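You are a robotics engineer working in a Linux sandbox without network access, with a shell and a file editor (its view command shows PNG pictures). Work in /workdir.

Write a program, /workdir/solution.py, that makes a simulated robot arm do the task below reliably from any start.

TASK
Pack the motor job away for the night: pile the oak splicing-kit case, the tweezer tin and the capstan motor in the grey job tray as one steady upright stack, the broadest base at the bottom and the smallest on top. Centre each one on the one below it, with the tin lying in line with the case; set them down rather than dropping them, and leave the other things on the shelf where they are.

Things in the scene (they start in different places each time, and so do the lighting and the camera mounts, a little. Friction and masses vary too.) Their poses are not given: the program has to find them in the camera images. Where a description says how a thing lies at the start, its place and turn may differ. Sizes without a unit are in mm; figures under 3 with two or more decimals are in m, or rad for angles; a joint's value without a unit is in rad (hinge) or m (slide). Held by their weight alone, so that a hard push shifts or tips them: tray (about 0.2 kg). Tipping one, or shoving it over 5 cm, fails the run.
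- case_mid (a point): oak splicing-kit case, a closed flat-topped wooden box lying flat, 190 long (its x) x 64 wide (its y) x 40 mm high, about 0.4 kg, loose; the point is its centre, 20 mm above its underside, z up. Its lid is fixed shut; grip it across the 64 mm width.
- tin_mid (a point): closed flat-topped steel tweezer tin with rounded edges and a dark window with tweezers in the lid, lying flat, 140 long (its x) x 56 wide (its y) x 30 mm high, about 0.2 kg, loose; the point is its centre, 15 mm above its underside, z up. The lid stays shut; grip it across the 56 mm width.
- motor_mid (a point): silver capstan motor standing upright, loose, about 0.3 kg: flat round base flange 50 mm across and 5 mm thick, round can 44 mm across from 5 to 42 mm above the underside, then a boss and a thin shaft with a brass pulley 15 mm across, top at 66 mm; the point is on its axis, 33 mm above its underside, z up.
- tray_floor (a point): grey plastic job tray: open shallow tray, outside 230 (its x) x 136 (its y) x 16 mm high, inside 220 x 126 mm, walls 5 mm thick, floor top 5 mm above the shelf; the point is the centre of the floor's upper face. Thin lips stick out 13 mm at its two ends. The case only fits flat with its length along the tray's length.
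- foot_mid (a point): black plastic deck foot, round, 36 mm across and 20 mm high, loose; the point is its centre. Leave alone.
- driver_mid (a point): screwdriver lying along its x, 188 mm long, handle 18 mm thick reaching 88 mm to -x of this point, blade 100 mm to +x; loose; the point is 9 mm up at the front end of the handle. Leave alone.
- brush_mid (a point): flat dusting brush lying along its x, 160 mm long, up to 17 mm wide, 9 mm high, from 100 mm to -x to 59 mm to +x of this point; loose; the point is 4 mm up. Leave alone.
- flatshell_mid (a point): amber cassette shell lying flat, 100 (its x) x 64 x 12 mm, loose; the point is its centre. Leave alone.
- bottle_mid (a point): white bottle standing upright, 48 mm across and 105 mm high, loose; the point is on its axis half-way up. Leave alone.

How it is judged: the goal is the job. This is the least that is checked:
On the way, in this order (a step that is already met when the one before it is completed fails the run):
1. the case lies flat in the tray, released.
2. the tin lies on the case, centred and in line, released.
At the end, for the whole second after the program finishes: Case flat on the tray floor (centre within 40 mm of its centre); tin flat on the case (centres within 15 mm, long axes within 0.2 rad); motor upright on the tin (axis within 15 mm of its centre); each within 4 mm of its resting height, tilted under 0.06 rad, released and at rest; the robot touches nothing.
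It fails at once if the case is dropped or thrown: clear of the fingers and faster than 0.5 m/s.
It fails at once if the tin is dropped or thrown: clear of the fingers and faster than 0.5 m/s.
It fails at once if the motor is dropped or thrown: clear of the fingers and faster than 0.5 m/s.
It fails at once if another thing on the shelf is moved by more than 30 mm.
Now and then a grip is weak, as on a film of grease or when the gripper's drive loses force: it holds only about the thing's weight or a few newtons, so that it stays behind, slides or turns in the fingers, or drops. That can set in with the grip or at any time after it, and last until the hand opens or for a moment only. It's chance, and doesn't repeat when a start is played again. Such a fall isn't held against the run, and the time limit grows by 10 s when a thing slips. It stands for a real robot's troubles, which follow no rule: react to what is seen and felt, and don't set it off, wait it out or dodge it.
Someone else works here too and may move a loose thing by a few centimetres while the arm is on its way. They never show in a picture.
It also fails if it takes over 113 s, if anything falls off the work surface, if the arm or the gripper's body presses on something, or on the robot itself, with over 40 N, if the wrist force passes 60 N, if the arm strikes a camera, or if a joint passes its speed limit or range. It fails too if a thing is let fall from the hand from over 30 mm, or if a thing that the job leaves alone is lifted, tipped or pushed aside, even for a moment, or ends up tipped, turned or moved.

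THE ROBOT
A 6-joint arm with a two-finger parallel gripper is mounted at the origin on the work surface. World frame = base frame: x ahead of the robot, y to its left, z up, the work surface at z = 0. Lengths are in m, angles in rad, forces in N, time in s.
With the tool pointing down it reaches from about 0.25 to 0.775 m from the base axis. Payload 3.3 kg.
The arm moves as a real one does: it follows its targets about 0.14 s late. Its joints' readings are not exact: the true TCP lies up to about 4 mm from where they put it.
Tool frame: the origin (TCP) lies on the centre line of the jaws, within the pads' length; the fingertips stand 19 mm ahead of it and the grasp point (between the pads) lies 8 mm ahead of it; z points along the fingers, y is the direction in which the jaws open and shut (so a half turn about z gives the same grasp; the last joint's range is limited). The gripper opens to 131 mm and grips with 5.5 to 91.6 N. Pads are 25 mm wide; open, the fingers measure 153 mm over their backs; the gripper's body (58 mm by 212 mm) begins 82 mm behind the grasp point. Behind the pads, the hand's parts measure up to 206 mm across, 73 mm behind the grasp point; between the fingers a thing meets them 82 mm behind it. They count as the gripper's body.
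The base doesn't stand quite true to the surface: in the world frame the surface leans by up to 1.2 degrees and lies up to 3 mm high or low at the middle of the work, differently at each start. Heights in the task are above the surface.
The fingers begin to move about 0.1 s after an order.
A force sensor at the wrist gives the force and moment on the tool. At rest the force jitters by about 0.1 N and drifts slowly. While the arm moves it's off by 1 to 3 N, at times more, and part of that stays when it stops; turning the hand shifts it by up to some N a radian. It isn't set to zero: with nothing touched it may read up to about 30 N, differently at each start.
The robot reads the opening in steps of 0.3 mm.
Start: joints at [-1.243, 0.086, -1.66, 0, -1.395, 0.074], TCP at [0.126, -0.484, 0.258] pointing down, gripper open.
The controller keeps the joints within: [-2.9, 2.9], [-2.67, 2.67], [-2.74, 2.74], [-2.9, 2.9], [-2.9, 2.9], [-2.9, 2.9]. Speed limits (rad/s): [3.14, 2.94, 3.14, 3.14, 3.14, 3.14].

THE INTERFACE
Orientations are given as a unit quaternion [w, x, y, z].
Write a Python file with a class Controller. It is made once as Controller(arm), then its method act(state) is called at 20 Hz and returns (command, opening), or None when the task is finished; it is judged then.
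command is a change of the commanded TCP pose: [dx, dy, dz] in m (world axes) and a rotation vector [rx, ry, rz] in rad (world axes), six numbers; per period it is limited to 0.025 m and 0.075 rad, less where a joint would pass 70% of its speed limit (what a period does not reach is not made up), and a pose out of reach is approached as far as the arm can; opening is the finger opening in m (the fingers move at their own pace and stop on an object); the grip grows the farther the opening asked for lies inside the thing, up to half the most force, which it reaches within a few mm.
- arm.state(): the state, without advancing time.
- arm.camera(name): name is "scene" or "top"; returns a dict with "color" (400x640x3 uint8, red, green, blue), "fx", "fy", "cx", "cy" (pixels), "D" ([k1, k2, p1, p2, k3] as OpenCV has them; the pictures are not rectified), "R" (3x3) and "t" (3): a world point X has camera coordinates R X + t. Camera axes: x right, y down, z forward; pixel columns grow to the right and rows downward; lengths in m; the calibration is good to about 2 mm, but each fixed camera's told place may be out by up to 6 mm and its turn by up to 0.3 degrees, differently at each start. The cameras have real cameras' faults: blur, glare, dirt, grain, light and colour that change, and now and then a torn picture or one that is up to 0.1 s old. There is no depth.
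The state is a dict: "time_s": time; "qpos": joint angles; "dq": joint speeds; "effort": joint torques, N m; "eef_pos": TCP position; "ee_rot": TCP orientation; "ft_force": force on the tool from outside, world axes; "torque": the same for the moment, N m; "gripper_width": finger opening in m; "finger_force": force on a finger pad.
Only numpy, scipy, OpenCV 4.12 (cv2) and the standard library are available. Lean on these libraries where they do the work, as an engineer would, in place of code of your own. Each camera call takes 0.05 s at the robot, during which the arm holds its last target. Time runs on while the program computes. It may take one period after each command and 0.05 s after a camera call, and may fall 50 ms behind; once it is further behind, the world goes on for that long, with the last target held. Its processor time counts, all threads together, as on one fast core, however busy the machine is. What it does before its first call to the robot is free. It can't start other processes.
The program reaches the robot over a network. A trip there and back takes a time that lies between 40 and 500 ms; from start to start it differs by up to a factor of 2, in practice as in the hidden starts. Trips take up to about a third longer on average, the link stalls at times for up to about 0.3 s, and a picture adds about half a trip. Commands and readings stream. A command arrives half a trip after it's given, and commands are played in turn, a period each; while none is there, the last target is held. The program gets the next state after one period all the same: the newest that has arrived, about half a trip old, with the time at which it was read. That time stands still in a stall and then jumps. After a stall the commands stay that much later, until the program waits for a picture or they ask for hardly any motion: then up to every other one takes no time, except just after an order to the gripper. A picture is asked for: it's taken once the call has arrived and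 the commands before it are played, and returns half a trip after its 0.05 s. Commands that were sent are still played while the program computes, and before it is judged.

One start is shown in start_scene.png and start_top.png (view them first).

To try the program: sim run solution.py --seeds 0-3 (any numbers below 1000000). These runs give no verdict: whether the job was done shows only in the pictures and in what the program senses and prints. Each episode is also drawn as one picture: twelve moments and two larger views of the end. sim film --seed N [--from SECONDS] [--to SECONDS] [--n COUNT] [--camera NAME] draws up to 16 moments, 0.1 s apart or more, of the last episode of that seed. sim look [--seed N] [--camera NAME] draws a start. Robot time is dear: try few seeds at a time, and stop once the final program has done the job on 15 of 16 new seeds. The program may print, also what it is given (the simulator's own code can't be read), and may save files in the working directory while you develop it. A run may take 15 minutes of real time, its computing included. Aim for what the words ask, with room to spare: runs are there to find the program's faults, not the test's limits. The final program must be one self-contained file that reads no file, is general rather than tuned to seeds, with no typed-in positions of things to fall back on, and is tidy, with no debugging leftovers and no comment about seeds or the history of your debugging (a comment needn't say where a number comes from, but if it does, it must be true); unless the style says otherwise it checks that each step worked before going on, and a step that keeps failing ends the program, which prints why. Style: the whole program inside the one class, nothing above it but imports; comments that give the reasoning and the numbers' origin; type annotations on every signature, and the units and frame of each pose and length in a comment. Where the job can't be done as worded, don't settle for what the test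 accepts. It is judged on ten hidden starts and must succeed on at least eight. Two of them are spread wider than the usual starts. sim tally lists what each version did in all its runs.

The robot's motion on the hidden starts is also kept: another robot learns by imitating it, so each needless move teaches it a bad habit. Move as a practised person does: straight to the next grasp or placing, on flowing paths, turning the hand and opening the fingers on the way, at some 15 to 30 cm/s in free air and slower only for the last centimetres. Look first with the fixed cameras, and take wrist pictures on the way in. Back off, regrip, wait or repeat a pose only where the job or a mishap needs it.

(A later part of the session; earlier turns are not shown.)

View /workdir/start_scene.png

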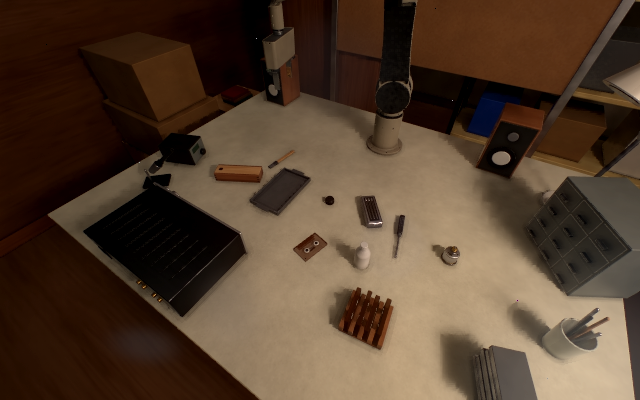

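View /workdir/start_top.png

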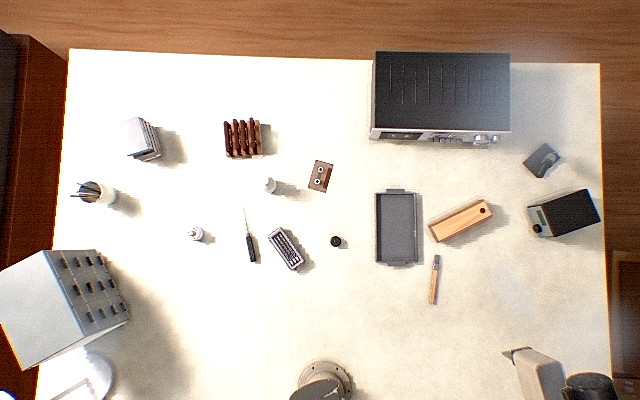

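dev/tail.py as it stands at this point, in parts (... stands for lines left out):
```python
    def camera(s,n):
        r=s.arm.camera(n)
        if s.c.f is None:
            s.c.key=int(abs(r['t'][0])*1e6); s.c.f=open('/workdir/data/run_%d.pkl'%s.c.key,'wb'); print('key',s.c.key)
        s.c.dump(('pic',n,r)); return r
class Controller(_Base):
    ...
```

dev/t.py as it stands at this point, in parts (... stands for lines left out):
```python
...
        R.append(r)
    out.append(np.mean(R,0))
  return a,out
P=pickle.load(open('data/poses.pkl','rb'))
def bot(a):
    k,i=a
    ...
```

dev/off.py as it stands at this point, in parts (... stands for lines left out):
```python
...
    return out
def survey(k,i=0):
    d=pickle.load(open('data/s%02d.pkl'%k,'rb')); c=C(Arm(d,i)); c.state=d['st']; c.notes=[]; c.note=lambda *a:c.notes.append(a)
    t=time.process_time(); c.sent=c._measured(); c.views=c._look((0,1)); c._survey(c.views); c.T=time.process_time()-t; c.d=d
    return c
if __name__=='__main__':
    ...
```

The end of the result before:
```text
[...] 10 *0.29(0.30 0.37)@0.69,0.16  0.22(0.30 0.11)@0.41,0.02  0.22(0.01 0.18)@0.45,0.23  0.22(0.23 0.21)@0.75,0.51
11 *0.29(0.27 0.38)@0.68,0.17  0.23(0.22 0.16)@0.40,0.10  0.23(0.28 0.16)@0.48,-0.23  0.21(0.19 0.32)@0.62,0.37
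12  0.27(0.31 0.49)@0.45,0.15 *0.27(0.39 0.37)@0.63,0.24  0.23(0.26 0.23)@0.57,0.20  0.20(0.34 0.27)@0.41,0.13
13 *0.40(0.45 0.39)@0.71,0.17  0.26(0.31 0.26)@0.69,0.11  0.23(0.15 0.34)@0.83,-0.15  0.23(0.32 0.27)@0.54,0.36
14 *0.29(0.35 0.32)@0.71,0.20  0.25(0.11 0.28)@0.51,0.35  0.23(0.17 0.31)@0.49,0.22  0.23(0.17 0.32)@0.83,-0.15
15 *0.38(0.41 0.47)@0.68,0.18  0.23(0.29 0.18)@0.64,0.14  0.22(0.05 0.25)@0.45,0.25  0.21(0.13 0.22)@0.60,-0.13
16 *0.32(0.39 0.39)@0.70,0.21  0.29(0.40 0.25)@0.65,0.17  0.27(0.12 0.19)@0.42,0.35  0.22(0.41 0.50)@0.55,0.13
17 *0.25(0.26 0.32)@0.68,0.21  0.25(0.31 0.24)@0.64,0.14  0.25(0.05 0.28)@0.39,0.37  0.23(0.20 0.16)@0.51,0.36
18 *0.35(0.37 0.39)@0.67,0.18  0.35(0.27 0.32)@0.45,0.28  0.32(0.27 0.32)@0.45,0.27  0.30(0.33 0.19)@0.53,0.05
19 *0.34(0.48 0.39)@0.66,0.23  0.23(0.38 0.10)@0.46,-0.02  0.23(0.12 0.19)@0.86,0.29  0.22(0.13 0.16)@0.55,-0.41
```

```bash
cd /workdir; export OPENBLAS_NUM_THREADS=1; cp solution.py dev/v0.py; cat > solution.py <<'E'
from collections.abc import Generator, Iterable, Sequence
from dataclasses import dataclass
from typing import Any

import cv2
import numpy as np
from scipy import fft
from scipy.ndimage import convolve1d
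from scipy.optimize import approx_fprime, least_squares
from scipy.spatial.transform import Rotation


class Controller:
    """Stacks the case, the tin and the motor in the job tray.

    Every thing is found by matching the edges of a small 3-D model in the two fixed cameras. The
    same sightings, and those of the robot's own hand, correct the cameras' mounts and give the
    shelf's lean. The hand takes one picture just above each grasp and each placing: that shows
    whether something was moved or has slipped, and whether the layer before sits well.

    Frames and units (m, rad, N and s unless said otherwise):
    - base frame: the robot's own. A "TCP pose" is [x, y, z, lean about x, lean about y, yaw] in it.
    - shelf frame: the base frame, leaned and lifted so that the shelf is z = 0. A "pose" is
      [x, y, z, yaw] in it: for a thing, of the middle of its underside and its long axis; for the
      hand, of the point between the fingertips and the tool's x axis.
    """

    # A motion yields one command per period and may return a result.
    Motion = Generator[np.ndarray, None, Any]

    class Stop(Exception):
        """The job cannot go on; the message says why."""

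    @dataclass
    class View:
        """One picture, reduced to its edges."""
        camera: int
        edges: dict[int, np.ndarray]  # by shrink factor, 1 or 2

    @dataclass
    class Sighting:
        """Where one picture shows a model."""
        camera: int
        point: np.ndarray  # the model's middle, m: shelf frame, or base frame for the hand
        yaw: float  # rad, shelf frame
        pixel: np.ndarray  # where that point shows, px
        weight: np.ndarray  # 2x2, turns an error in px into standard deviations
        score: float  # likeness of the part in view: 0 for none, about 0.7 for a clean match
        share: float  # how much of the model's edges is in view, 0 to 1
        site: int = -1  # index of the resting place seen; -1 for the hand

    @dataclass
    class Grasp:
        """How a thing is taken and turned."""
        offset: float  # hand from the thing's middle along the tool's x, m
        height: float  # fingertips above the thing's underside, m
        yaw: float  # of the hand at the grasp, rad, shelf frame
        turn: float  # of the hand from the grasp to the placing, rad
        opening: float  # of the fingers around the thing, m
        room: float  # least clearance of the hand at the grasp and the placing, m

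    # A model is a list of upright prisms, drawn in order. In mm, in the thing's own frame: centre
    # x and y, length, width, corner radius, bottom, top. Then, on a scale of 0 to 255: the top's
    # grey in the top camera and in the scene camera (metal looks brighter from above), the side's
    # grey, and the warmth (red over blue). Outer sizes are the task's; surface details and shades
    # were read from camera pictures.
    THINGS = {
        "tray": [(0, 0, 230, 136, 0, 0, 5, 120, 110, 80, 0),  # floor
                 (121.5, 0, 13, 62, 0, 13, 15, 125, 110, 80, 0),  # lips
                 (-121.5, 0, 13, 62, 0, 13, 15, 125, 110, 80, 0),
                 (0, 65.5, 230, 5, 0, 0, 16, 105, 105, 90, 0),  # walls
                 (0, -65.5, 230, 5, 0, 0, 16, 105, 105, 90, 0),
                 (112.5, 0, 5, 136, 0, 0, 16, 105, 105, 90, 0),
                 (-112.5, 0, 5, 136, 0, 0, 16, 105, 105, 90, 0)],
        "case": [(0, 0, 190, 64, 0, 0, 40, 75, 85, 95, 50),
                 (0, 0, 190, 51, 0, 40, 40, 175, 150, 150, 60),  # lid
                 (74, 0, 18, 18, 9, 40, 40, 150, 125, 110, 50),  # its hole, faint, at either end
                 (-74, 0, 18, 18, 9, 40, 40, 150, 125, 110, 50)],
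        "tin": [(0, 0, 140, 56, 8, 0, 27, 100, 105, 75, 0),
                (0, 0, 132, 50, 3, 27, 30, 215, 100, 105, 0),  # lid
                (0, 0, 118, 35, 0, 30, 30, 50, 45, 45, 5),  # window
                (0, 0, 106, 5, 0, 30, 30, 160, 90, 90, 5),  # tweezers
                (0, 11, 106, 5, 0, 30, 30, 160, 90, 90, 5),
                (0, -11, 106, 5, 0, 30, 30, 160, 90, 90, 5)],
        "motor": [(0, 0, 50, 50, 25, 0, 5, 90, 65, 80, 10),  # flange
                  (0, 0, 44, 44, 22, 5, 42, 170, 110, 130, 5),  # can
                  (0, 0, 20, 20, 10, 42, 47, 80, 90, 60, 10),  # boss
                  (0, 0, 15, 15, 7.5, 55, 66, 150, 120, 80, 55)],  # pulley
        "shell": [(0, 0, 100, 64, 0, 0, 12, 110, 90, 70, 35),
                  (21, 0, 19, 22, 9, 12, 12, 170, 140, 140, 15),  # hubs
                  (-21, 0, 19, 22, 9, 12, 12, 170, 140, 140, 15),
                  (21, 0, 9, 12, 4, 12, 12, 90, 80, 80, 15),  # their holes
                  (-21, 0, 9, 12, 4, 12, 12, 90, 80, 80, 15)],
        "driver": [(-44, 0, 88, 18, 4, 4, 18, 45, 45, 35, 0),  # handle
                   (50, 0, 100, 6, 0, 7, 11, 130, 130, 110, 0)],  # blade
        "brush": [(-45, 0, 110, 16, 0, 0, 7, 160, 150, 120, 60),  # handle
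                  (35, 0, 48, 17, 0, 0, 9, 110, 90, 80, 0)],  # head
        "foot": [(0, 0, 36, 36, 18, 0, 20, 35, 35, 25, 0)],
        "bottle": [(0, 0, 48, 48, 24, 0, 62, 160, 160, 160, 10),
                   (0, 0, 35, 35, 17.5, 62, 77, 160, 160, 160, 10),  # shoulder
                   (0, 0, 21, 21, 10.5, 80, 105, 240, 240, 160, 10)],  # cap
    }
    # The same for the robot, from the fingertips up, as fitted to pictures of it. The hand's
    # housing is the calibration mark; the arm (turned with joint 1) only hides things.
    ROBOT = {
        "hand": [(0, 0, 55, 210, 14, 103, 205, 190, 185, 160, 17),
                 (0, 0, 51, 208, 10, 205, 205, 165, 145, 100, 8),  # top plate
                 (0, 0, 46, 46, 23, 225, 310, 160, 160, 160, 17)],  # neck
        "arm": [(0, 50, 105, 150, 10, 300, 400),  # wrist
                (-235, 42, 470, 70, 0, 330, 520)],  # forearm
    }
    ROUND = ("motor", "foot", "bottle")  # no yaw to find
    ONE_WAY = ("driver", "brush")  # the others look the same after half a turn
    # The bottle and the hand are about as light as the shelf, so the lamp decides which side of
    # their outline is darker: the sign of their edges gets this lower weight.
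    SIGN_WEIGHT = {"bottle": 0.4, "hand": 0.5}

    STACK = ("case", "tin", "motor")
    SUPPORT = {"case": "tray", "tin": "case", "motor": "tin"}
    SEAT = {"tray": 0.005, "case": 0.040, "tin": 0.030}  # bearing face above the underside, m
    WIDTH = {"case": 0.064, "tin": 0.056, "motor": 0.044}  # between the pads, m
    # Fingertips above the underside, m. The lowest clears the shelf and the motor's flange with
    # room for errors; the others clear low neighbours and leave 16 mm or more of pad on the thing.
    GRIP_HEIGHTS = {"case": (0.015, 0.019, 0.023), "tin": (0.011, 0.014), "motor": (0.015, 0.019, 0.023)}
    GRIP_SHIFT = {"case": 0.036, "tin": 0.024, "motor": 0.0}  # farthest grasp from the middle, m
    CENTRED = 0.008  # a layer farther off than this is set again, m; about half of what is allowed
    TRIES = 5  # grasps per thing

    TOP, SCENE = 0, 1
    CAMERA_NAMES = ("top", "scene")
    AREA = (0.22, 0.88, -0.54, 0.54)  # x and y range searched: the open part of the shelf, m
    PIVOT = np.array([0.48, 0.0, 0.0])  # the middle of the work, about which the shelf leans, m
    # Standard deviations of the errors that are estimated, from the bounds the task gives: per
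    # camera its turn (rad) and place (m, with the arm's own error), then the shelf's lean (rad)
    # and height (m).
    ERROR_SPREAD = np.array(([0.003] * 3 + [0.004] * 3) * 2 + [0.012, 0.012, 0.0025])

    PERIOD = 0.05  # s
    TIP = 0.019  # fingertips ahead of the TCP, m
    SPEED = 0.28  # in free air, m/s
    TURN_SPEED = 1.2  # rad/s; with joint 1 turning too, joint 6 stays under 70 % of its limit
    HOVER = 0.020  # open fingertips above a thing while it is checked, m
    HOLD = 0.025  # a carried thing above its seat while both are checked, m

    def __init__(self, arm: Any) -> None:
        cv2.setNumThreads(1)
        self.arm = arm
        self.parts = {**self.THINGS, **self.ROBOT}
        self.prisms = {name: [self._prism(part) for part in parts] for name, parts in self.parts.items()}
        self.height = {name: max(part[6] for part in parts) / 1000 for name, parts in self.parts.items()}  # m
        self.told: dict[int, dict[str, np.ndarray]] = {}  # calibration as the robot gives it
        self.errors = np.zeros(len(self.ERROR_SPREAD))
        self.mounts: dict[int, tuple[np.ndarray, np.ndarray]] = {}  # shelf frame to camera frame
        self.sightings: list[Controller.Sighting] = []
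        self.sites: list[np.ndarray] = []  # x and y of every resting place seen, m, shelf frame
        self.site_of: dict[str, int] = {}
        self.poses: dict[str, np.ndarray] = {}  # of the things and the robot's parts, shelf frame
        self.doubts: list[np.ndarray] = []  # other poses that may be the bottle's, shelf frame
        self.unchecked: set[str] = set()  # things set down and not seen since
        self.shaken: set[str] = set()  # things that slipped or fell, so may not lie as modelled
        self.held: str | None = None
        self.state: dict[str, Any] = {}
        self.sent = np.zeros(6)  # commanded TCP pose, base frame
        self.opening = 0.131  # commanded, m
        self.job = self._job()

    def act(self, state: dict[str, Any]) -> tuple[np.ndarray, float] | None:
        self.state = state
        try:
            return next(self.job), self.opening
        except StopIteration:
            print("Done: the case, the tin and the motor are stacked in the tray.")
        except self.Stop as reason:
            print(f"Stopped: {reason}.")
        return None

    # ---------------------------------------------------------------------------- the job

    def _job(self) -> Motion:
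        """Works on the lowest layer that is out of place until the stack is seen to be right."""
        self.sent = self._measured()
        self._survey()
        tries = dict.fromkeys(self.STACK, 0)
        while True:
            name = self._next_layer()
            if name is None:
                yield from self._rise()
                yield from self._check(self._look(self.SCENE))
                if self._next_layer() is None:
                    return
                continue
            grasp = self._plan_grasp(name)
            yield from self._travel(self._hand_on(self.poses[name], grasp, self.height[name] + self.HOVER), grasp.opening)
            # The top camera sees little under the arm; once is enough to tie it to the hand.
            views = self._look(self.SCENE) if any(tries.values()) else self._look(self.TOP, self.SCENE)
            yield from self._check(views, name)
            if self._next_layer() != name:
                continue
            tries[name] += 1
            if tries[name] > self.TRIES:
                raise self.Stop(f"the {name} is still not in place after {self.TRIES} tries")
            grasp = self._plan_grasp(name)
            if not ((yield from self._pick(name, grasp)) and (yield from self._place(name, grasp))):
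                print(f"The {name} got away from the fingers; looking for it.")
                yield from self._recover(name)

    def _next_layer(self) -> str | None:
        """The lowest thing that does not sit centred, and in line, on its support."""
        for name, above in zip(self.STACK, (*self.STACK[1:], None)):
            # A layer that already carries the next is held only to the task's own bounds.
            covered = above is not None and self._sits(above, 0.03, np.pi)
            if not self._sits(name, *((0.015, 0.2) if covered else (self.CENTRED, 0.1))):
                if covered:
                    raise self.Stop(f"the {name} has shifted under the {above}")
                return name
        return None

    def _sits(self, name: str, distance: float, angle: float) -> bool:
        """Whether a thing is on its seat, to within a distance (m) and an angle (rad)."""
        error = self.poses[name] - self._seat(name)
        return bool(abs(error[2]) < 0.002 and np.hypot(*error[:2]) < distance
                    and (name in self.ROUND or abs(self._wrap(error[3])) < angle))

    def _seat(self, name: str) -> np.ndarray:
        """The pose (shelf frame) a thing should have on its support as that lies now."""
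        support = self.SUPPORT[name]
        return self.poses[support] + [0, 0, self.SEAT[support], 0]

    def _hand_on(self, pose: np.ndarray, grasp: Grasp, height: float, turn: float = 0.0) -> np.ndarray:
        """The hand's pose at a grasp, turned by turn (rad), height (m) over pose; shelf frame."""
        yaw = grasp.yaw + turn
        return np.r_[self._transform(np.array([grasp.offset, 0, height]), np.r_[pose[:3], yaw]), yaw]

    def _hand_at_seat(self, name: str, grasp: Grasp) -> np.ndarray:
        """The hand's pose (shelf frame) that puts the held thing on its seat."""
        seat = self._seat(name)
        turn = grasp.turn if name in self.ROUND else grasp.turn + self._wrap(seat[3] - grasp.yaw - grasp.turn)
        return self._hand_on(seat, grasp, grasp.height, turn)

    def _in_hand(self, grasp: Grasp) -> np.ndarray:
        """The pose (shelf frame) of the held thing if it has not slipped."""
        hand = self._hand(self.sent)
        return np.r_[self._transform(np.array([-grasp.offset, 0, -grasp.height]), hand), hand[3]]

    def _pick(self, name: str, grasp: Grasp) -> Motion:
        """Goes down from the hover and grips; returns whether the thing is held."""
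        if grasp.room < 0.0:
            raise self.Stop(f"there is no room for the fingers around the {name}")
        pose, width = self.poses[name], self.WIDTH[name]
        yield from self._travel(self._hand_on(pose, grasp, self.height[name] + self.HOVER), grasp.opening,
                                down_to=self._hand_on(pose, grasp, grasp.height))
        for _ in range(3):
            # 10 mm inside the thing gives the full grip of 46 N, and shows at once if it is lost.
            self.opening = width - 0.010
            touches, deadline = 0, self.state["time_s"] + 2.0
            while touches < 4 and self.state["time_s"] < deadline:
                yield np.zeros(6)
                fits = abs(self.state["gripper_width"] - width) < 0.003
                if fits and self.state["finger_force"] > 30:
                    self.held = name
                    self.site_of.pop(name, None)
                    return True
                touches += self.state["finger_force"] > 1 or self.state["gripper_width"] < width - 0.004
            if not fits:
                return False
            print(f"The grip on the {name} is weak; gripping again.")
            self.opening = grasp.opening
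            while self.state["gripper_width"] < width + 0.003 and self.state["time_s"] < deadline + 2.0:
                yield np.zeros(6)
        raise self.Stop(f"the gripper keeps failing to squeeze the {name}")

    def _place(self, name: str, grasp: Grasp) -> Motion:
        """Carries the thing to its seat and sets it down; returns False if it is lost on the way."""
        for _ in range(3):
            self.poses[name] = self._in_hand(grasp)
            yield from self._travel(self._hand_at_seat(name, grasp) + [0, 0, self.HOLD, 0])
            if self._lost():
                return False
            self.poses[name] = self._in_hand(grasp)
            views = self._look(self.SCENE)
            if self._lost():
                return False
            self._calibrate(views)
            self._follow(views)
            shift, margin = self._slip(views[0], name, grasp)
            if (yield from self._set_down(self._hand_at_seat(name, grasp) - np.r_[shift, 0, 0], margin)):
                self.poses[name] = np.r_[self._in_hand(grasp)[:2] + shift, self._seat(name)[2], self.sent[5]]
                self.unchecked.add(name)
                self.shaken.discard(name)
                self.held, self.opening = None, grasp.opening
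                yield from self._wait(0.15)  # the fingers start 0.1 s after the order
                return True
            if self._lost():
                return False
        raise self.Stop(f"the {name} finds nothing to rest on")

    def _slip(self, view: View, name: str, grasp: Grasp) -> tuple[np.ndarray, float]:
        """How far the held thing is off in x and y, and how much lower it may hang (m, shelf frame)."""
        pose = self.poses[name] = self._in_hand(grasp)
        seen = self._sight(view, name, self._scan([view], name, [pose], (0.021, 0.021), [pose[3]], 1)[0][1], 2)
        if seen.score < 0.33:
            return np.zeros(2), self.HOLD
        # One picture cannot tell a thing that hangs lower from one that is nearer to the camera.
        shift, sight = seen.point[:2] - pose[:2], self._eye(view.camera) - seen.point
        per_drop = sight[:2] / sight[2]
        drop = max(0.0, shift @ per_drop / (per_drop @ per_drop))
        margin = 0.003 + drop
        if np.hypot(*shift) > 0.006:
            # More than the calibration is off: it slid, and the pads allow only down or lengthwise.
            along = np.array([np.cos(pose[3]), np.sin(pose[3])])
            shift = along * ((shift - drop * per_drop) @ along)
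            self.shaken.add(name)
        return 0.8 * shift, min(self.HOLD, margin + 0.010 * (name in self.shaken))

    def _set_down(self, goal: np.ndarray, margin: float) -> Motion:
        """Lowers the hand to goal (shelf frame), feeling its way over the last margin (m).

        Returns whether the thing rests. The arm gives only 1 mm to about 12 N and is felt some
        0.4 s late, so while feeling, the order never runs more than 2.5 mm ahead of the reading.
        """
        hanging = self.state["ft_force"][2]
        target = self._tcp(goal)
        lined_up, near = (np.r_[target[:2], max(z, target[2] + margin), target[3:]] for z in (self.sent[2] - 0.006, 0.0 - 1))
        path = iter(self._smooth([self.sent, lined_up, near], [0.1, 0.08], 0.3))
        deadline = self.state["time_s"] + 12.0
        while not self._lost() and self.state["time_s"] < deadline:
            z = self._measured()[2]
            # A touch well above the seat may be one end of a tilted thing: press that flat first.
            if self.state["ft_force"][2] - hanging > (2.5 if z < target[2] + 0.004 else 14.0):
                yield self._command(np.r_[self.sent[:2], z - 0.0008, self.sent[3:]])
                return True
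            if z < target[2] - 0.008:
                break
            creep = np.clip(z - 0.0025, self.sent[2] - 0.0006, self.sent[2])
            yield self._command(next(path, np.r_[self.sent[:2], creep, self.sent[3:]]))
        return False

    def _lost(self) -> bool:
        """Whether the fingers have closed past the thing they should be holding."""
        return self.held is not None and self.state["gripper_width"] < self.WIDTH[self.held] - 0.004

    def _recover(self, name: str) -> Motion:
        """Finds a thing that was missed or dropped, and whatever it has knocked."""
        if self.held:
            self.poses[name] = np.r_[self.poses[name][:2], 0.0, self.poses[name][3]]
        self.held, self.opening = None, self.WIDTH[name] + 0.026
        self.shaken.add(name)
        yield from self._wait(0.15)
        yield from self._rise()
        yield from self._search(name)

    def _rise(self) -> Motion:
        """Lifts the empty hand straight up, clear of the stack and of what lies under it."""
        hand = self._hand(self.sent)
        tops = [self.poses[name][2] + self.height[name] for name in self.STACK
                if np.hypot(*(self.poses[name][:2] - hand[:2])) < 0.12]
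        yield from self._travel(np.r_[hand[:2], max(hand[2], max(tops, default=0.0) + 0.03), hand[3]])

    # ---------------------------------------------------------------------------- planning

    def _plan_grasp(self, name: str) -> Grasp:
        """The grasp with good clearance, at the thing and at its seat, for the least turning."""
        pose, seat, now = self.poses[name], self._seat(name), self.sent[5]
        if name in self.ROUND:
            pairs = [(yaw, turn) for yaw in now + np.radians(np.arange(-120, 121, 15))
                     for turn in (0.0, self._wrap(seat[3] - yaw))]
        else:
            pairs = [(yaw, self._wrap(seat[3] - yaw) + flip)
                     for yaw in now + self._wrap(pose[3] - now) + np.array([-np.pi, 0, np.pi])
                     for flip in (-np.pi, 0, np.pi)]
        # Joint 6 is joint 1 less the yaw; 2.6 leaves room to its limit of 2.9.
        pairs = [(yaw, turn) for yaw, turn in pairs if abs(yaw - np.arctan2(pose[1], pose[0])) < 2.6
                 and abs(yaw + turn - np.arctan2(seat[1], seat[0])) < 2.6]
        if name not in self.ROUND:
            pairs = [min(pairs, key=lambda pair: abs(pair[0] - now) + abs(pair[1]))]
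        offsets = np.arange(-self.GRIP_SHIFT[name], self.GRIP_SHIFT[name] + 0.001, 0.006)
        yaw, turn, offset, height = np.array([(*pair, offset, height) for pair in pairs for offset in offsets
                                              for height in self.GRIP_HEIGHTS[name]]).T
        ends = ((pose, yaw), (seat, yaw + turn))

        # Drawbacks, counted as m of clearance given up.
        cost = 0.15 * np.abs(offset) + 0.25 * (height - height.min()) + 0.001 * (np.abs(yaw - now) + np.abs(turn))
        if name in self.ROUND:
            cost += 0.002 * np.sin(yaw + turn - seat[3]) ** 2  # jaws across the tin centre it best
            for place, heading in ends:  # and a finger should not hide it from the scene camera
                sight = self._eye(self.SCENE) - place[:3]
                cost += 0.003 * np.sin(heading - np.arctan2(sight[1], sight[0])) ** 2

        points = self._obstacles(name)
        options = []
        for gap in (0.013, 0.010, 0.007, 0.005):  # between each pad and the thing, m
            half = self.WIDTH[name] / 2 + gap
            # The fingers, their carriers and the body, from the task's sizes.
            boxes = [(0.0125, half + 0.011, 0.0), (0.029, half + 0.038, 0.084), (0.029, 0.106, 0.093)]
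            room = np.full(len(yaw), gap)
            for place, heading in ends:
                # What is no higher than the support is passed at the grip's height anyway.
                near = (points[:, 2] > place[2] + 0.001) & (np.hypot(*(points[:, :2] - place[:2]).T)
                                                            < np.where(points[:, 2] > 0.07, 0.17, 0.09))
                hands = np.column_stack([place[0] + offset * np.cos(heading), place[1] + offset * np.sin(heading),
                                         place[2] + height, heading])
                room = np.minimum(room, self._clearance(points[near], hands, boxes))
            value = np.minimum(2 * room - 0.006, 0.5 * room + 0.003) - cost  # the first 6 mm matter most
            i = value.argmax()
            options.append((value[i], self.Grasp(offset[i], height[i], yaw[i], turn[i], 2 * half, room[i])))
        return max(options, key=lambda option: option[0])[1]

    def _obstacles(self, without: str | None) -> np.ndarray:
        """Points every 8 mm along the upper rims of all things but one (m, shelf frame)."""
        placed = [(name, pose) for name, pose in self.poses.items() if name in self.THINGS and name != without]
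        points = []
        for name, pose in placed + [("bottle", pose) for pose in self.doubts]:
            for prism in self.prisms[name]:
                rim = prism[[*range(len(prism) // 2, len(prism)), len(prism) // 2]]
                run = np.r_[0, np.cumsum(np.linalg.norm(np.diff(rim, axis=0), axis=1))]
                rim = np.column_stack([np.interp(np.arange(0, run[-1], 0.008), run, column) for column in rim.T])
                points.append(self._transform(rim, pose))
        return np.vstack(points)

    @staticmethod
    def _clearance(points: np.ndarray, hands: np.ndarray, boxes: Sequence[tuple[float, float, float]]) -> np.ndarray:
        """Per hand pose, the least signed distance (m) from the points; both in the shelf frame.

        The hand is a set of boxes open to the top: half length, half width, bottom (m, hand's frame).
        """
        x, y, z = (points[None] - hands[:, None, :3]).transpose(2, 0, 1)
        cos, sin = np.cos(hands[:, 3:]), np.sin(hands[:, 3:])
        x, y = np.abs(cos * x + sin * y), np.abs(cos * y - sin * x)
        least = np.ones(len(hands))
        for half_length, half_width, bottom in boxes:
            gaps = np.stack([x - half_length, y - half_width, bottom - z])
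            distance = np.linalg.norm(np.maximum(gaps, 0), axis=0) + np.minimum(gaps.max(axis=0), 0)
            least = np.minimum(least, distance.min(axis=1, initial=1.0))
        return least

    def _route(self, start: np.ndarray, goal: np.ndarray) -> list[np.ndarray]:
        """Hand poses (shelf frame) along the straight line to goal, arched over what is in the way."""
        along = np.linspace(0, 1, 25)
        line = start + along[:, None] * (goal - start)
        hang, half_length, margin = 0.0, 0.0125, 0.022  # of the lowest moving part, m
        if self.held:
            hang, half_length, margin = start[2] - self.poses[self.held][2], self.parts[self.held][0][2] / 2000, 0.030
        floor = np.full(len(line), hang + 0.03)
        points = self._obstacles(self.held)
        tops = points[:, 2].round(3)
        for top in np.unique(tops):
            near = self._clearance(points[tops == top], line, [(half_length, 0.06, -1.0)]) < 0.035
            floor[near] = np.maximum(floor[near], top + hang + margin)
        # Lifting 45 mm first means that a thing which stays behind is not dragged sideways.
        floor[0] = max(floor[0], start[2] + (0.045 if self.held else 0.0))
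        floor[-1] = max(floor[-1], goal[2])
        line[:, 2] = floor
        corners = [0]
        while (i := corners[-1]) < len(line) - 1:  # a string pulled taut over the floor
            slopes = (floor[i + 1:] - floor[i]) / (along[i + 1:] - along[i])
            corners.append(i + 1 + int(np.argmax(slopes + 1e-6 * along[i + 1:])))
        return list(line[corners])

    # ---------------------------------------------------------------------------- moving

    def _travel(self, goal: np.ndarray, opening: float | None = None, down_to: np.ndarray | None = None) -> Motion:
        """One flowing move of the hand to goal, and on down_to (shelf frame); brakes if the load is lost.

        The fingers go to opening (m) on the way, once they have left what they stood around.
        """
        start = self._hand(self.sent)
        distance = np.hypot(*(goal - start)[:2])
        way = (self._route(start, goal) if distance > 0.015 or abs(goal[3] - start[3]) > 0.3 else []) + [goal]
        speeds = [0.16] + [self.SPEED if distance > 0.1 else 0.15] * (len(way) - 1)  # m/s
        if down_to is not None:
            way, speeds = way + [down_to], speeds + [0.12]
        path = self._smooth([self.sent] + [self._tcp(pose) for pose in way], speeds, 0.45)
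        clear = self._tcp(way[0])[2] - 0.015
        step = np.zeros(6)
        for pose in path:
            if self._lost():
                self.poses[self.held][:2] = self.state["eef_pos"][:2]
                for fade in (0.85, 0.65, 0.45, 0.25, 0.1):
                    yield self._command(self.sent + fade * np.r_[step[:2], 0, step[3:]])
                return
            if self.held and self.state["finger_force"] < 20:
                self.shaken.add(self.held)
            if opening is not None and pose[2] > clear:
                self.opening = opening
            step = pose - self.sent
            yield self._command(pose)
        if down_to is None:
            yield from self._wait(0.15)  # the arm lags by 0.14 s, and a picture follows

    def _smooth(self, way: Sequence[np.ndarray], speeds: Sequence[float], blend: float) -> np.ndarray:
        """TCP poses (base frame), one per period, through way at a speed (m/s) per leg.

        Averaging over blend (s) rounds the corners and eases the start and the stop.
        """
        legs = np.diff(way, axis=0)
        times = np.maximum(np.linalg.norm(legs[:, :3], axis=1) / speeds, np.linalg.norm(legs[:, 3:], axis=1) / self.TURN_SPEED)
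        times = np.r_[0, np.cumsum(times + 1e-6)]
        half = round(blend / self.PERIOD / 2)
        ticks = self.PERIOD * np.arange(1 - half, np.ceil(times[-1] / self.PERIOD) + half + 1)
        path = np.column_stack([np.interp(ticks, times, column) for column in np.transpose(way)])
        window = np.hanning(2 * half + 3)[1:-1]
        return convolve1d(path, window / window.sum(), axis=0, mode="nearest")

    def _command(self, tcp: np.ndarray) -> np.ndarray:
        """The command that takes the commanded TCP pose to tcp (base frame)."""
        turn = self._orientation(tcp) * self._orientation(self.sent).inv()
        command = np.r_[tcp[:3] - self.sent[:3], turn.as_rotvec()]
        self.sent = tcp
        return command

    def _wait(self, seconds: float) -> Motion:
        for _ in range(round(seconds / self.PERIOD)):
            yield np.zeros(6)

    # ---------------------------------------------------------------------------- frames

    def _measured(self) -> np.ndarray:
        """The TCP pose that the robot last reported (base frame)."""
        axes = Rotation.from_quat(self.state["ee_rot"], scalar_first=True).as_matrix()
        yaw = self.sent[5] + self._wrap(np.arctan2(axes[1, 0], axes[0, 0]) - self.sent[5], 2 * np.pi)
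        return np.r_[self.state["eef_pos"], axes[1, 2], -axes[0, 2], yaw]

    @staticmethod
    def _orientation(tcp: np.ndarray) -> Rotation:
        """The tool's orientation for a TCP pose (base frame)."""
        return Rotation.from_rotvec([tcp[3], tcp[4], 0]) * Rotation.from_euler("xz", [np.pi, tcp[5]])

    def _shelf(self, errors: np.ndarray) -> tuple[np.ndarray, np.ndarray]:
        """Rotation and shift (m) from the shelf frame to the base frame."""
        turn = cv2.Rodrigues(np.r_[errors[12:14], 0])[0]
        return turn, self.PIVOT + [0, 0, errors[14]] - turn @ self.PIVOT

    def _tcp(self, hand: np.ndarray) -> np.ndarray:
        """The TCP pose (base frame) for a hand pose (shelf frame), square to the shelf."""
        turn, shift = self._shelf(self.errors)
        return np.r_[turn @ (hand[:3] + [0, 0, self.TIP]) + shift, self.errors[12:14], hand[3]]

    def _hand(self, tcp: np.ndarray) -> np.ndarray:
        """The hand pose (shelf frame) for a TCP pose (base frame)."""
        turn, shift = self._shelf(self.errors)
        return np.r_[turn.T @ (tcp[:3] - shift) - [0, 0, self.TIP], tcp[5]]

    @staticmethod
    def _transform(points: np.ndarray, pose: np.ndarray) -> np.ndarray:
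        """Points (m) from the own frame of something at pose to the shelf frame."""
        cos, sin = np.cos(pose[3]), np.sin(pose[3])
        return points @ np.array([[cos, sin, 0], [-sin, cos, 0], [0, 0, 1]]) + pose[:3]

    @staticmethod
    def _wrap(angle: float, period: float = np.pi) -> float:
        return (angle + period / 2) % period - period / 2

    # ---------------------------------------------------------------------------- finding things

    def _survey(self) -> None:
        """Finds everything on the shelf; a spoilt picture is taken again."""
        for _ in range(3):
            self.poses, self.site_of, self.sites, self.sightings = {}, {}, [], []
            self.errors[:] = 0
            views = self._look(self.TOP, self.SCENE)
            # The matt things stand out in the top camera alone. They bring the two cameras into
            # agreement, so that the shiny and the faint ones can be sought in both together.
            for name in ("tray", "case", "shell", "driver", "brush"):
                options = []
                for evidence, pose in self._scan(views[:1], name, *self._tiles(1, 1), self._yaws(name), 2, count=2):
                    above = self._sight(views[0], name, pose, 4)
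                    seen = [above, self._sight(views[1], name, np.r_[above.point[:2], 0, above.yaw], 6)]
                    options.append((evidence + self._likeness(seen), seen))
                value, seen = max(options, key=lambda option: option[0])
                if value > 0.85:
                    self._record(name, seen, 0.0)
            if "tray" in self.poses and "case" in self.poses:
                self._adjust()
                for name in ("tin", "foot", "motor"):
                    evidence, pose = self._seek(views, name, *self._tiles(2, 4))
                    if evidence > 0.38:
                        self._record(name, [self._sight(view, name, pose, 2) for view in views], 0.0)
            missing = [name for name in ("tray", *self.STACK) if name not in self.poses]
            if not missing:
                self._find_bottle(views)
                self._adjust()
                return
        raise self.Stop(f"the cameras do not show the {missing[0]}")

    def _find_bottle(self, views: Sequence[View]) -> None:
        """White on white, the bottle matches little better than a shadow, which however seldom
        fits in both cameras. Close rivals are kept, and avoided too."""
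        options = []
        for evidence, pose in self._scan(views, "bottle", *self._tiles(2, 4), [0.0], 1, count=2)[:4]:
            seen = [self._sight(view, "bottle", pose, 2) for view in views]
            options.append((evidence + min(sighting.score for sighting in seen), pose, seen))
        options.sort(key=lambda option: -option[0])
        self._record("bottle", options[0][2], 0.0)
        self.doubts = [pose for value, pose, _ in options[1:] if value > options[0][0] - 0.04]

    def _tiles(self, rows: int, columns: int) -> tuple[list[np.ndarray], tuple[float, float]]:
        """The search area cut into tiles: their middles as poses and their half sizes (m, shelf frame)."""
        x0, x1, y0, y1 = self.AREA
        return ([np.array([x, y, 0, 0]) for x in np.linspace(x0, x1, 2 * rows + 1)[1::2]
                 for y in np.linspace(y0, y1, 2 * columns + 1)[1::2]], ((x1 - x0) / rows / 2, (y1 - y0) / columns / 2))

    def _yaws(self, name: str) -> np.ndarray:
        """The yaws (rad) to try when a thing's turn is unknown."""
        return np.zeros(1) if name in self.ROUND else np.arange(0, 2 * np.pi if name in self.ONE_WAY else np.pi, np.pi / 16)

    def _seek(self, views: Sequence[View], name: str, centres: Sequence[np.ndarray], reach: tuple[float, float]) -> tuple[float, np.ndarray]:
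        """The best evidence and pose (shelf frame) at any yaw within reach (m) of the centres."""
        if name in self.ROUND:
            return self._scan(views, name, centres, reach, [0.0], 1)[0]
        rough = self._scan(views, name, centres, reach, self._yaws(name), 2, count=2)[:2]
        return max((self._scan(views, name, [pose], (0.03, 0.03), pose[3] + np.linspace(-0.24, 0.24, 7), 1)[0]
                    for _, pose in rough), key=lambda peak: peak[0])

    def _check(self, views: Sequence[View], target: str | None = None) -> Motion:
        """Brings all poses up to date, and makes sure of the target and of what was last set down."""
        self._calibrate(views)
        vital = [name for name in self.STACK if name in self.unchecked or name == target]
        self._follow(views, skip=vital)
        self.unchecked.clear()
        for name in vital:
            old = self.poses[name]
            # Somebody may have moved a thing by a few cm; what was just set down is sought nearby.
            reach = 0.03 if old[2] > 0 else 0.07
            _, pose = self._scan(views, name, [old], (reach, reach), [old[3]], 1)[0]
            seen = [self._sight(view, name, pose, 2) for view in views]
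            # Against the busy stack a thing matches less well than on the bare shelf.
            if self._likeness(seen) > (0.3 if old[2] > 0 else 0.47) and seen[-1].share > 0.2:
                self._record(name, seen, old[2])
            else:
                yield from self._search(name)
        self._adjust()

    def _follow(self, views: Sequence[View], skip: Sequence[str] = ()) -> None:
        """Moves the pose of any thing that clearly shows better a few cm from where it was."""
        for name in self.THINGS:
            if name not in self.poses or name in skip or name == self.held:
                continue
            if any(self.SUPPORT[above] == name != "tray" and self._sits(above, 0.03, np.pi) for above in self.STACK):
                continue  # too little of it shows
            old = self.poses[name]
            evidence, pose = self._scan(views, name, [old], (0.06, 0.06), [old[3]], 1)[0]
            if evidence > (0.27 if name == "bottle" else 0.35) and np.hypot(*(pose - old)[:2]) > 0.008:
                if evidence > self._scan(views, name, [old], (0.003, 0.003), [old[3]], 1)[0][0] + 0.12:
                    print(f"The {name} has been moved.")
                    self._record(name, [self._sight(view, name, pose, 2) for view in views], old[2])

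    def _search(self, name: str) -> Motion:
        """Finds a thing that is not where it was expected: first nearby, then everywhere."""
        last = self.poses.pop(name)
        self.site_of.pop(name, None)
        for attempt in range(3):
            views = self._look(self.TOP, self.SCENE)
            options = [self._seek(views, name, *(self._tiles(2, 4) if attempt else ([last * [1, 1, 0, 0]], (0.15, 0.15))))]
            # It may also have come to rest on the tray or on a layer of the stack.
            for support in ("tray", *self.STACK[:self.STACK.index(name)]):
                options.append(self._seek(views, name, [self.poses[support] + [0, 0, self.SEAT[support], 0]], (0.09, 0.09)))
            _, pose = max(options, key=lambda option: option[0])
            seen = [self._sight(view, name, pose, 2) for view in views]
            if self._likeness(seen) > (0.35 if pose[2] > 0 else 0.45) and max(sighting.share for sighting in seen) > 0.5:
                self._record(name, seen, pose[2])
                self._follow(views, skip=[name])
                self._adjust()
                return
            if attempt == 0:
                # Up and back towards the base, where the arm hides the least from both cameras.
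                hand = self._hand(self.sent)
                self.poses[name] = last
                yield from self._travel(np.r_[0.3 * hand[:2] / np.hypot(*hand[:2]), 0.2, hand[3]])
                del self.poses[name]
        raise self.Stop(f"the {name} is nowhere to be seen the right way up")

    def _calibrate(self, views: Sequence[View]) -> None:
        """Uses the hand, whose place the robot knows, as a mark for the cameras."""
        tcp = self._measured()
        for view in views:
            seen = self._sight(view, "hand", self.poses["hand"], 7)
            if seen.score > (0.3, 0.4)[view.camera] and seen.share > 0.2:
                seen.point = tcp[:3] - self._orientation(tcp).apply([0, 0, self.height["hand"] / 2 - self.TIP])
                self.sightings.append(seen)
        self._adjust()

    def _record(self, name: str, seen: Sequence[Sighting], level: float) -> None:
        """Takes in sightings of a thing whose underside is level (m) above the shelf."""
        seen = [s for s in seen if s.score > 0.25 and s.share > 0.2] or [max(seen, key=lambda s: s.score * s.share)]
        place = np.average([s.point[:2] for s in seen], axis=0, weights=[(s.score * s.share) ** 2 + 1e-9 for s in seen])
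        if (name not in self.site_of or np.hypot(*(place - self.poses[name][:2])) > 0.004
                or abs(seen[-1].yaw - self.poses[name][3]) > 0.06):
            self.site_of[name] = len(self.sites)
            self.sites.append(place)
        for sighting in seen:
            sighting.site = self.site_of[name]
        self.sightings += seen
        seen = [s for s in self.sightings if s.site == self.site_of[name]]
        yaw = np.average([s.yaw for s in seen], weights=[(s.score * s.share) ** 2 + 1e-9 for s in seen])
        self.poses[name] = np.r_[self.sites[self.site_of[name]], level, yaw]

    @staticmethod
    def _likeness(seen: Sequence[Sighting]) -> float:
        return float(np.average([s.score for s in seen], weights=[s.share for s in seen]))

    def _adjust(self) -> None:
        """Fits the cameras' errors, the shelf's plane and all resting places to all sightings."""
        count, sites = len(self.errors), np.array(self.sites)
        loose = 0.02  # so loose a tie (m) to a site's last estimate that the sightings decide
        groups = [(camera, *(np.array([getattr(s, field) for s in self.sightings if s.camera == camera])
                             for field in ("site", "point", "pixel", "weight")))
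                  for camera in {s.camera for s in self.sightings}]

        def residuals(values: np.ndarray) -> np.ndarray:
            errors, places = values[:count] * self.ERROR_SPREAD, sites + loose * values[count:].reshape(-1, 2)
            turn, shift = self._shelf(errors)
            terms = [values]
            for camera, site, point, pixel, weight in groups:
                points = np.where(site[:, None] < 0, (point - shift) @ turn, np.column_stack([places[site], point[:, 2]]))
                terms.append(np.einsum("nij,nj->ni", weight, self._project(camera, points, errors) - pixel).ravel())
            return np.concatenate(terms)

        guess = np.r_[self.errors / self.ERROR_SPREAD, np.zeros(sites.size)]
        slopes = approx_fprime(guess, residuals, 1e-3)  # the errors are small, so these hardly change
        values = least_squares(residuals, guess, lambda _: slopes.copy(), loss="soft_l1", f_scale=2.0, ftol=1e-3).x
        self.errors = values[:count] * self.ERROR_SPREAD
        self.mounts = {camera: self._mount(camera, self.errors) for camera in self.told}
        self.sites = list(sites + loose * values[count:].reshape(-1, 2))
        for name, site in self.site_of.items():
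            self.poses[name][:2] = self.sites[site]
        self._pose_robot()

    # ---------------------------------------------------------------------------- matching models

    def _scan(self, views: Sequence[View], name: str, centres: Sequence[np.ndarray], reach: tuple[float, float],
              yaws: Sequence[float], shrink: int, count: int = 1) -> list[tuple[float, np.ndarray]]:
        """Tries a model on a 3 mm grid within reach (m) of each centre (poses, shelf frame).

        Returns count peaks per centre as evidence and pose, the best first. Evidence is the score
        over all views, lowered for what is hidden. Other things are blanked so as not to mislead.
        """
        x, y = (0.003 * np.arange(-round(r / 0.003), round(r / 0.003) + 1) for r in reach)
        level, lift = centres[0][2], self.height[name] / 2
        # The grid's pixels are interpolated between 8 x 8 projected knots.
        knots = np.stack(np.meshgrid(np.linspace(x[0], x[-1], 8), np.linspace(y[0], y[-1], 8), lift), axis=-1)
        cells = np.stack(np.meshgrid(np.linspace(0, 7, len(x)), np.linspace(0, 7, len(y))), axis=-1).astype(np.float32)
        others = [other for other, pose in self.poses.items() if other != name and pose[2] > level - 0.002]
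        masks = [self._visible(view, others) for view in views]
        peaks = []
        for centre in centres:
            total, shares = 0.0, 0.0
            for view, visible in zip(views, masks):
                shifts = (self._project(view.camera, centre[:3] + knots) - self._project(view.camera, centre[:3] + [0, 0, lift])) / shrink
                radius = np.ceil(np.abs(shifts).max(axis=0)).astype(int) + 1
                lookup = cv2.remap((shifts + radius).reshape(8, 8, 2).astype(np.float32), cells, None, cv2.INTER_LINEAR)
                score, share = (np.array([cv2.remap(layer, lookup, None, cv2.INTER_LINEAR) for layer in maps])
                                for maps in self._match(view, visible, name, centre, yaws, radius, shrink))
                total, shares = total + score * share, shares + share
            evidence = total / np.sqrt(shares * len(views))
            best = evidence.max(axis=0)
            for _ in range(count):
                _, value, _, (column, row) = cv2.minMaxLoc(best)
                yaw = yaws[evidence[:, row, column].argmax()]
                peaks.append((value, np.array([centre[0] + x[column], centre[1] + y[row], level, yaw])))
                cv2.circle(best, (column, row), 15, -1, -1)
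        return sorted(peaks, key=lambda peak: -peak[0])

    def _sight(self, view: View, name: str, pose: np.ndarray, radius: int) -> Sighting:
        """Fits a model to a fraction of a pixel, within radius (px) of pose (shelf frame)."""
        pose, lift, top = pose.copy(), self.height[name] / 2, pose[2] + self.height[name]
        visible = self._visible(view, [other for other, at in self.poses.items()
                                       if other != name and at[2] + self.height[other] > top])
        for step in (0.05, 0.025):  # of yaw, rad
            turns = np.zeros(1) if name in self.ROUND or name == "hand" else np.array([-step, 0, step])
            maps, shares = self._match(view, visible, name, pose, pose[3] + turns, (radius, radius), 1)
            peaks = [self._peak(layer) for layer in maps]
            scores = [peak[0] for peak in peaks]
            i = int(np.argmax(scores))
            score, shift, sharpness = peaks[i]
            pixel = self._project(view.camera, pose[:3] + [0, 0, lift])[0] + shift
            point = self._unproject(view.camera, pixel, pose[2] + lift)
            pose[:2] = point[:2]
            pose[3] += turns[i] if i != 1 else step * (scores[2] - scores[0]) / (4 * score - 2 * (scores[0] + scores[2]) + 1e-9)
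            radius = 2
        # Good to a quarter pixel at best; worse along a blunt peak, when hidden, or when unlike.
        share = float(shares[i].mean())
        spread = 0.25 ** 2 * np.eye(2) + 0.01 * np.linalg.inv(sharpness * share)
        weight = np.linalg.cholesky(np.linalg.inv(spread)).T * (score / 0.7) ** 2
        return self.Sighting(view.camera, point, pose[3], pixel, weight, score, share)

    @staticmethod
    def _peak(score: np.ndarray) -> tuple[float, np.ndarray, np.ndarray]:
        """A square map's peak by a quadratic fit: height, shift from the middle (px), curvature."""
        _, top, _, (column, row) = cv2.minMaxLoc(score[1:-1, 1:-1])
        s = score[row:row + 3, column:column + 3].astype(float)
        slope = np.array([s[1, 2] - s[1, 0], s[2, 1] - s[0, 1]]) / 2
        mixed = (s[0, 2] + s[2, 0] - s[0, 0] - s[2, 2]) / 4
        values, axes = np.linalg.eigh([[2 * top - s[1, 0] - s[1, 2], mixed], [mixed, 2 * top - s[0, 1] - s[2, 1]]])
        sharpness = axes * np.maximum(values, 0.002) @ axes.T
        shift = np.clip(np.linalg.solve(sharpness, slope), -1, 1)
        return top + float(slope @ shift) / 2, shift + [column + 1, row + 1] - len(score) // 2, sharpness

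    def _match(self, view: View, visible: np.ndarray, name: str, pose: np.ndarray, yaws: Sequence[float],
               radius: Sequence[int], shrink: int) -> tuple[np.ndarray, np.ndarray]:
        """Normalised correlation of a model's edges with the visible part of a picture.

        Returns maps of score and share in view, per yaw and per shift of up to radius (shrunk px)
        from pose (shelf frame). All yaws share one Fourier transform of the picture.
        """
        drawings = [self._outlines(view.camera, name, np.r_[pose[:3], yaw]) for yaw in yaws]
        pixels = np.vstack([outline for drawing in drawings for outline in drawing]) / shrink
        corner = np.floor(pixels.min(axis=0)).astype(int) - 3
        size = np.ceil(pixels.max(axis=0)).astype(int) + 4 - corner
        window = size + 2 * np.array(radius)
        shape = [fft.next_fast_len(int(n), real=True) for n in window[::-1]]
        visible, *edges = (cv2.warpAffine(layer, np.column_stack([np.eye(2), radius - corner]), window, flags=cv2.INTER_NEAREST)
                           for layer in (visible[::shrink, ::shrink], *view.edges[shrink]))
        weights = np.float32([self.SIGN_WEIGHT.get(name, 1)] * 4 + [1, 1])[:, None, None]
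        edges = weights * edges * visible
        seen = fft.rfft2(np.array([*edges, visible, (edges ** 2).sum(axis=0)]), shape)

        # What lies behind an outline decides its contrast: the shelf, or the layers underneath.
        backdrop = np.zeros((4 * size[1], 4 * size[0], 2), np.uint8)
        cv2.rectangle(backdrop, (0, 0), 4 * size, (170, 10) if name == "hand" else (200, 10), -1)
        for support in self.SEAT:
            if name in self.STACK and support != name and support in self.poses and self.poses[support][2] < pose[2] - 0.002:
                outlines = self._outlines(view.camera, support, self.poses[support])
                self._paint(backdrop, view.camera, support, [outline / shrink - corner for outline in outlines])

        scores, shares = [], []
        for drawing in drawings:
            outlines = [outline / shrink - corner for outline in drawing]
            picture = self._paint(backdrop.copy(), view.camera, name, outlines)
            picture = cv2.resize(picture, size, interpolation=cv2.INTER_AREA).astype(np.float32)
            region = self._silhouette(outlines, size[::-1])
            model = weights * self._edges(picture, 0.8 if shrink == 1 else 0.55, 6.0) * region
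            energy = (model ** 2).sum(axis=0)
            product = seen * fft.rfft2(np.array([*model, energy, region]) / energy.sum(), shape).conj()
            product[5] = product[:6].sum(axis=0)
            agreement, share, clutter = fft.irfft2(product[5:], shape)[:, :2 * radius[1] + 1, :2 * radius[0] + 1]
            share = np.maximum(share, 0.01)
            # The added terms keep a sliver in view, or a nearly blank patch, from scoring high.
            scores.append(agreement / np.sqrt((0.9 * share + 0.1) * (np.maximum(clutter, 0) + 0.3 * share + 0.03)))
            shares.append(share)
        return np.array(scores), np.array(shares)

    def _paint(self, canvas: np.ndarray, camera: int, name: str, outlines: Sequence[np.ndarray]) -> np.ndarray:
        """Draws a model's outlines (px) in grey and warmth on a canvas four times as fine."""
        for part, outline in zip(self.parts[name], outlines):
            points = np.round((outline * 4 + 1.5) * 16).astype(np.int32)
            cv2.fillConvexPoly(canvas, cv2.convexHull(points), (part[9], part[10]), shift=4)
            cv2.fillConvexPoly(canvas, points[len(points) // 2:], (part[7 + camera], part[10]), shift=4)
        return canvas

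    @staticmethod
    def _silhouette(outlines: Iterable[np.ndarray], shape: Sequence[int]) -> np.ndarray:
        """A mask of the outlines (px), grown by a pixel for the blur."""
        mask = np.zeros(shape, np.uint8)
        for outline in outlines:
            cv2.fillConvexPoly(mask, cv2.convexHull(outline.round().astype(np.int32)), 1)
        return cv2.dilate(mask, np.ones((3, 3), np.uint8)).astype(np.float32)

    def _visible(self, view: View, others: Iterable[str]) -> np.ndarray:
        """A mask of the picture without the named things."""
        outlines = [outline for other in others for outline in self._outlines(view.camera, other, self.poses[other])]
        return 1 - self._silhouette(outlines, view.edges[1].shape[1:])

    def _outlines(self, camera: int, name: str, pose: np.ndarray) -> list[np.ndarray]:
        """The corners (px) of each prism of a model at pose (shelf frame)."""
        prisms = self.prisms[name]
        pixels = self._project(camera, self._transform(np.vstack(prisms), pose))
        return np.split(pixels, np.cumsum([len(prism) for prism in prisms[:-1]], dtype=int))

    @staticmethod
    def _prism(part: Sequence[float]) -> np.ndarray:
        """A part's corners (m, the thing's own frame): the lower rim, then the upper one."""
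        x, y, length, width, radius, bottom, top = part[:7]
        rim = [(x + side_x * (length / 2 - radius) + radius * np.cos(angle),
                y + side_y * (width / 2 - radius) + radius * np.sin(angle))
               for quarter, (side_x, side_y) in enumerate(((1, 1), (-1, 1), (-1, -1), (1, -1)))
               for angle in np.pi / 2 * (quarter + np.linspace(0, 1, 5 if radius else 1))]
        return np.array([(*point, z) for z in (bottom, top) for point in rim]) / 1000

    @staticmethod
    def _edges(picture: np.ndarray, blur: float, noise: float | None = None) -> np.ndarray:
        """Six edge layers of a grey-and-warmth picture: four signed slopes, two of direction alone.

        Dividing by the local contrast makes them independent of exposure and glare. Slopes below
        noise (levels per px; by default from the picture's middle, mostly bare shelf) stay faint.
        """
        picture = cv2.GaussianBlur(picture, (0, 0), blur)
        grey_x, warm_x = cv2.split(cv2.Scharr(picture, -1, 1, 0, scale=1 / 32))
        grey_y, warm_y = cv2.split(cv2.Scharr(picture, -1, 0, 1, scale=1 / 32))
        xx, yy, xy = grey_x ** 2 + warm_x ** 2, grey_y ** 2 + warm_y ** 2, grey_x * grey_y + warm_x * warm_y
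        power = xx + yy
        if noise is None:
            noise = max(2.0, 2 * float(np.median(power[130:300:3, 180:480:3])) ** 0.5)
        gain = 1 / np.sqrt(cv2.GaussianBlur(power, (0, 0), 2.0) + noise ** 2)
        unsigned = 0.7 * gain / np.sqrt(power + 1e-6)
        return np.stack([grey_x * gain, grey_y * gain, warm_x * gain, warm_y * gain, (xx - yy) * unsigned, 2 * xy * unsigned])

    # ---------------------------------------------------------------------------- cameras

    def _look(self, *cameras: int) -> list[View]:
        """Takes pictures, and notes where the robot stands in them."""
        shots = [self.arm.camera(self.CAMERA_NAMES[camera]) for camera in cameras]
        self.state = self.arm.state()
        views = []
        for camera, shot in zip(cameras, shots):
            self.told[camera] = {"K": np.array([[shot["fx"], 0, shot["cx"]], [0, shot["fy"], shot["cy"]], [0, 0, 1]]),
                                 **{key: np.array(shot[key], float) for key in ("D", "R", "t")}}
            self.mounts[camera] = self._mount(camera, self.errors)
            picture = cv2.transform(shot["color"].astype(np.float32), np.array([[1 / 3, 1 / 3, 1 / 3], [0.6, 0, -0.6]]))
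            views.append(self.View(camera, {1: self._edges(picture, 0.6), 2: self._edges(cv2.pyrDown(picture), 0.3, 4.0)}))
        # What a command did not reach is not made up, so go on from where the arm came to rest.
        if np.abs(self.state["dq"]).max() < 0.01 and np.abs((self._measured() - self.sent) * [1, 1, 1, 0.2, 0.2, 0.2]).max() > 0.004:
            self.sent = self._measured()
        self._pose_robot()
        return views

    def _pose_robot(self) -> None:
        """Puts the robot's models where the last state has them (shelf frame)."""
        hand, half = self._hand(self._measured()), 500 * self.state["gripper_width"]  # half the opening, mm
        self.prisms["fingers"] = [self._prism(part) for side in (-1, 1) for part in (
            (0, side * (half + 5.5), 25, 11, 0, 0, 84), (0, side * (half + 14), 40, 48, 0, 84, 103))]
        self.height["fingers"] = 0.103
        self.poses.update(hand=hand, fingers=hand, arm=np.r_[hand[:3], self.state["qpos"][0]])

    def _mount(self, camera: int, errors: np.ndarray) -> tuple[np.ndarray, np.ndarray]:
        """Rotation and shift (m) from the shelf frame to a camera's frame."""
        told, own = self.told[camera], errors[6 * camera:6 * camera + 6]
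        turn, shift = self._shelf(errors)
        fix = cv2.Rodrigues(own[:3])[0]
        return fix @ told["R"] @ turn, fix @ (told["R"] @ shift + told["t"]) + own[3:]

    def _eye(self, camera: int) -> np.ndarray:
        """A camera's place (m, shelf frame)."""
        turn, shift = self.mounts[camera]
        return -turn.T @ shift

    def _project(self, camera: int, points: np.ndarray, errors: np.ndarray | None = None) -> np.ndarray:
        """Pixels of points (m, shelf frame), by the present estimate of the errors or by others."""
        turn, shift = self.mounts[camera] if errors is None else self._mount(camera, errors)
        return cv2.projectPoints(points.reshape(-1, 3), turn, shift, self.told[camera]["K"], self.told[camera]["D"])[0][:, 0]

    def _unproject(self, camera: int, pixel: np.ndarray, z: float) -> np.ndarray:
        """The point (m, shelf frame) at height z that shows at a pixel."""
        told, eye = self.told[camera], self._eye(camera)
        ray = np.r_[cv2.undistortPoints(pixel[None, None], told["K"], told["D"]).ravel(), 1] @ self.mounts[camera][0]
        return eye + ray * (z - eye[2]) / ray[2]
E
cat > dev/tail.py <<'E'


import pickle as _pk, time as _tm
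_Base = Controller
class _Tap:
    def __init__(s, arm, c): s.arm=arm; s.c=c
    def state(s):
        st=s.arm.state(); s.c.dump(('st',dict(st))); return st
    def camera(s,n):
        r=s.arm.camera(n)
        if s.c.f is None:
            s.c.key=int(abs(r['t'][0])*1e6); s.c.f=open('/workdir/data/run_%d.pkl'%s.c.key,'wb'); print('key',s.c.key)
        s.c.dump(('pic',n,r)); return r
def _mm(v): return np.round(1e3*np.array(v),1).tolist()
class Controller(_Base):
    def __init__(s, arm):
        s.f=None; super().__init__(_Tap(arm,s))
    def dump(s,x):
        if s.f: _pk.dump(x,s.f); s.f.flush()
    def note(s,*a): s.dump(('note',s.state['time_s'],[str(x) for x in a]))
    def act(s,st):
        t=_tm.process_time(); r=super().act(st); t=_tm.process_time()-t
        s.dump(('act',dict(st),s.sent.copy(),s.opening,t))
        if t>.03 or r is None: s.dump(('bel',{k:v.copy() for k,v in s.poses.items()},s.errors.copy(),t))
        if r is None: s.note('END',{n:_mm((s.poses[n]-s._seat(n))[:2]) for n in s.STACK if n in s.poses and s.SUPPORT[n] in s.poses})
        return r
    def _record(s,n,seen,l):
        old=s.poses.get(n); super()._record(n,seen,l)
        s.note('rec' if old is not None else 'new',n,[(round(float(g.score),2),round(g.share,2)) for g in seen],_mm(s.poses[n][:3]) if old is None else _mm((s.poses[n]-old)[[0,1,3]]))
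    def _sight(s,v,n,p,r):
        g=super()._sight(v,n,p,r)
        if n=='hand' or n==s.held: s.note('sight',n,v.camera,round(float(g.score),2),round(g.share,2),_mm(g.point[:2]-s.poses[n][:2]))
        return g
    def _slip(s,*a):
        r=super()._slip(*a); s.note('slip',_mm(r[0]),_mm(r[1])); return r
    def _pick(s,n,g):
        s.note('grasp',n,{k:round(float(v),3) for k,v in g.__dict__.items()},len(s.doubts)); return (yield from super()._pick(n,g))
    def _set_down(s,goal,m):
        r=yield from super()._set_down(goal,m); s.note('contact',r,_mm(s._measured()[2]-s._tcp(goal)[2])); return r
    def _search(s,n):
        s.note('SEARCH',n); yield from super()._search(n)
E
sed -i 's/c.corners/c.prisms/g; s/c.views=c._look((0,1)); c._survey(c.views)/c._survey()/' dev/off.py; sed -i 's/c._look(\[i for i,n in enumerate(C.CAMERAS) if n in lk\])/c._look(*[i for i,n in enumerate(C.CAMERA_NAMES) if n in lk])/; s/C.CAMERAS\[/C.CAMERA_NAMES[/' dev/rl.py
cat > dev/t.py <<'E'
import sys; sys.path.insert(0,'dev')
from off import *
from multiprocessing import Pool
P=pickle.load(open('data/poses.pkl','rb'))
def f(a):
    k,i=a; c=survey(k,i)
    return k,i,round(c.T,2),len(c.doubts),{n:(round(1e3*np.hypot(*(c.poses[n]-P[k][0][n])[:2])) if n in c.poses else None) for n in c.THINGS if n not in c.poses or np.hypot(*(c.poses[n]-P[k][0][n])[:2])>.004},[np.round([g.offset*1e3,g.height*1e3,g.room*1e3]).tolist() for g in map(c._plan_grasp,c.STACK)]
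for r in Pool(4).map(f,[(k,i) for k in range(20) for i in(0,1)]): print(*r)
E
python3 dev/t.py
```

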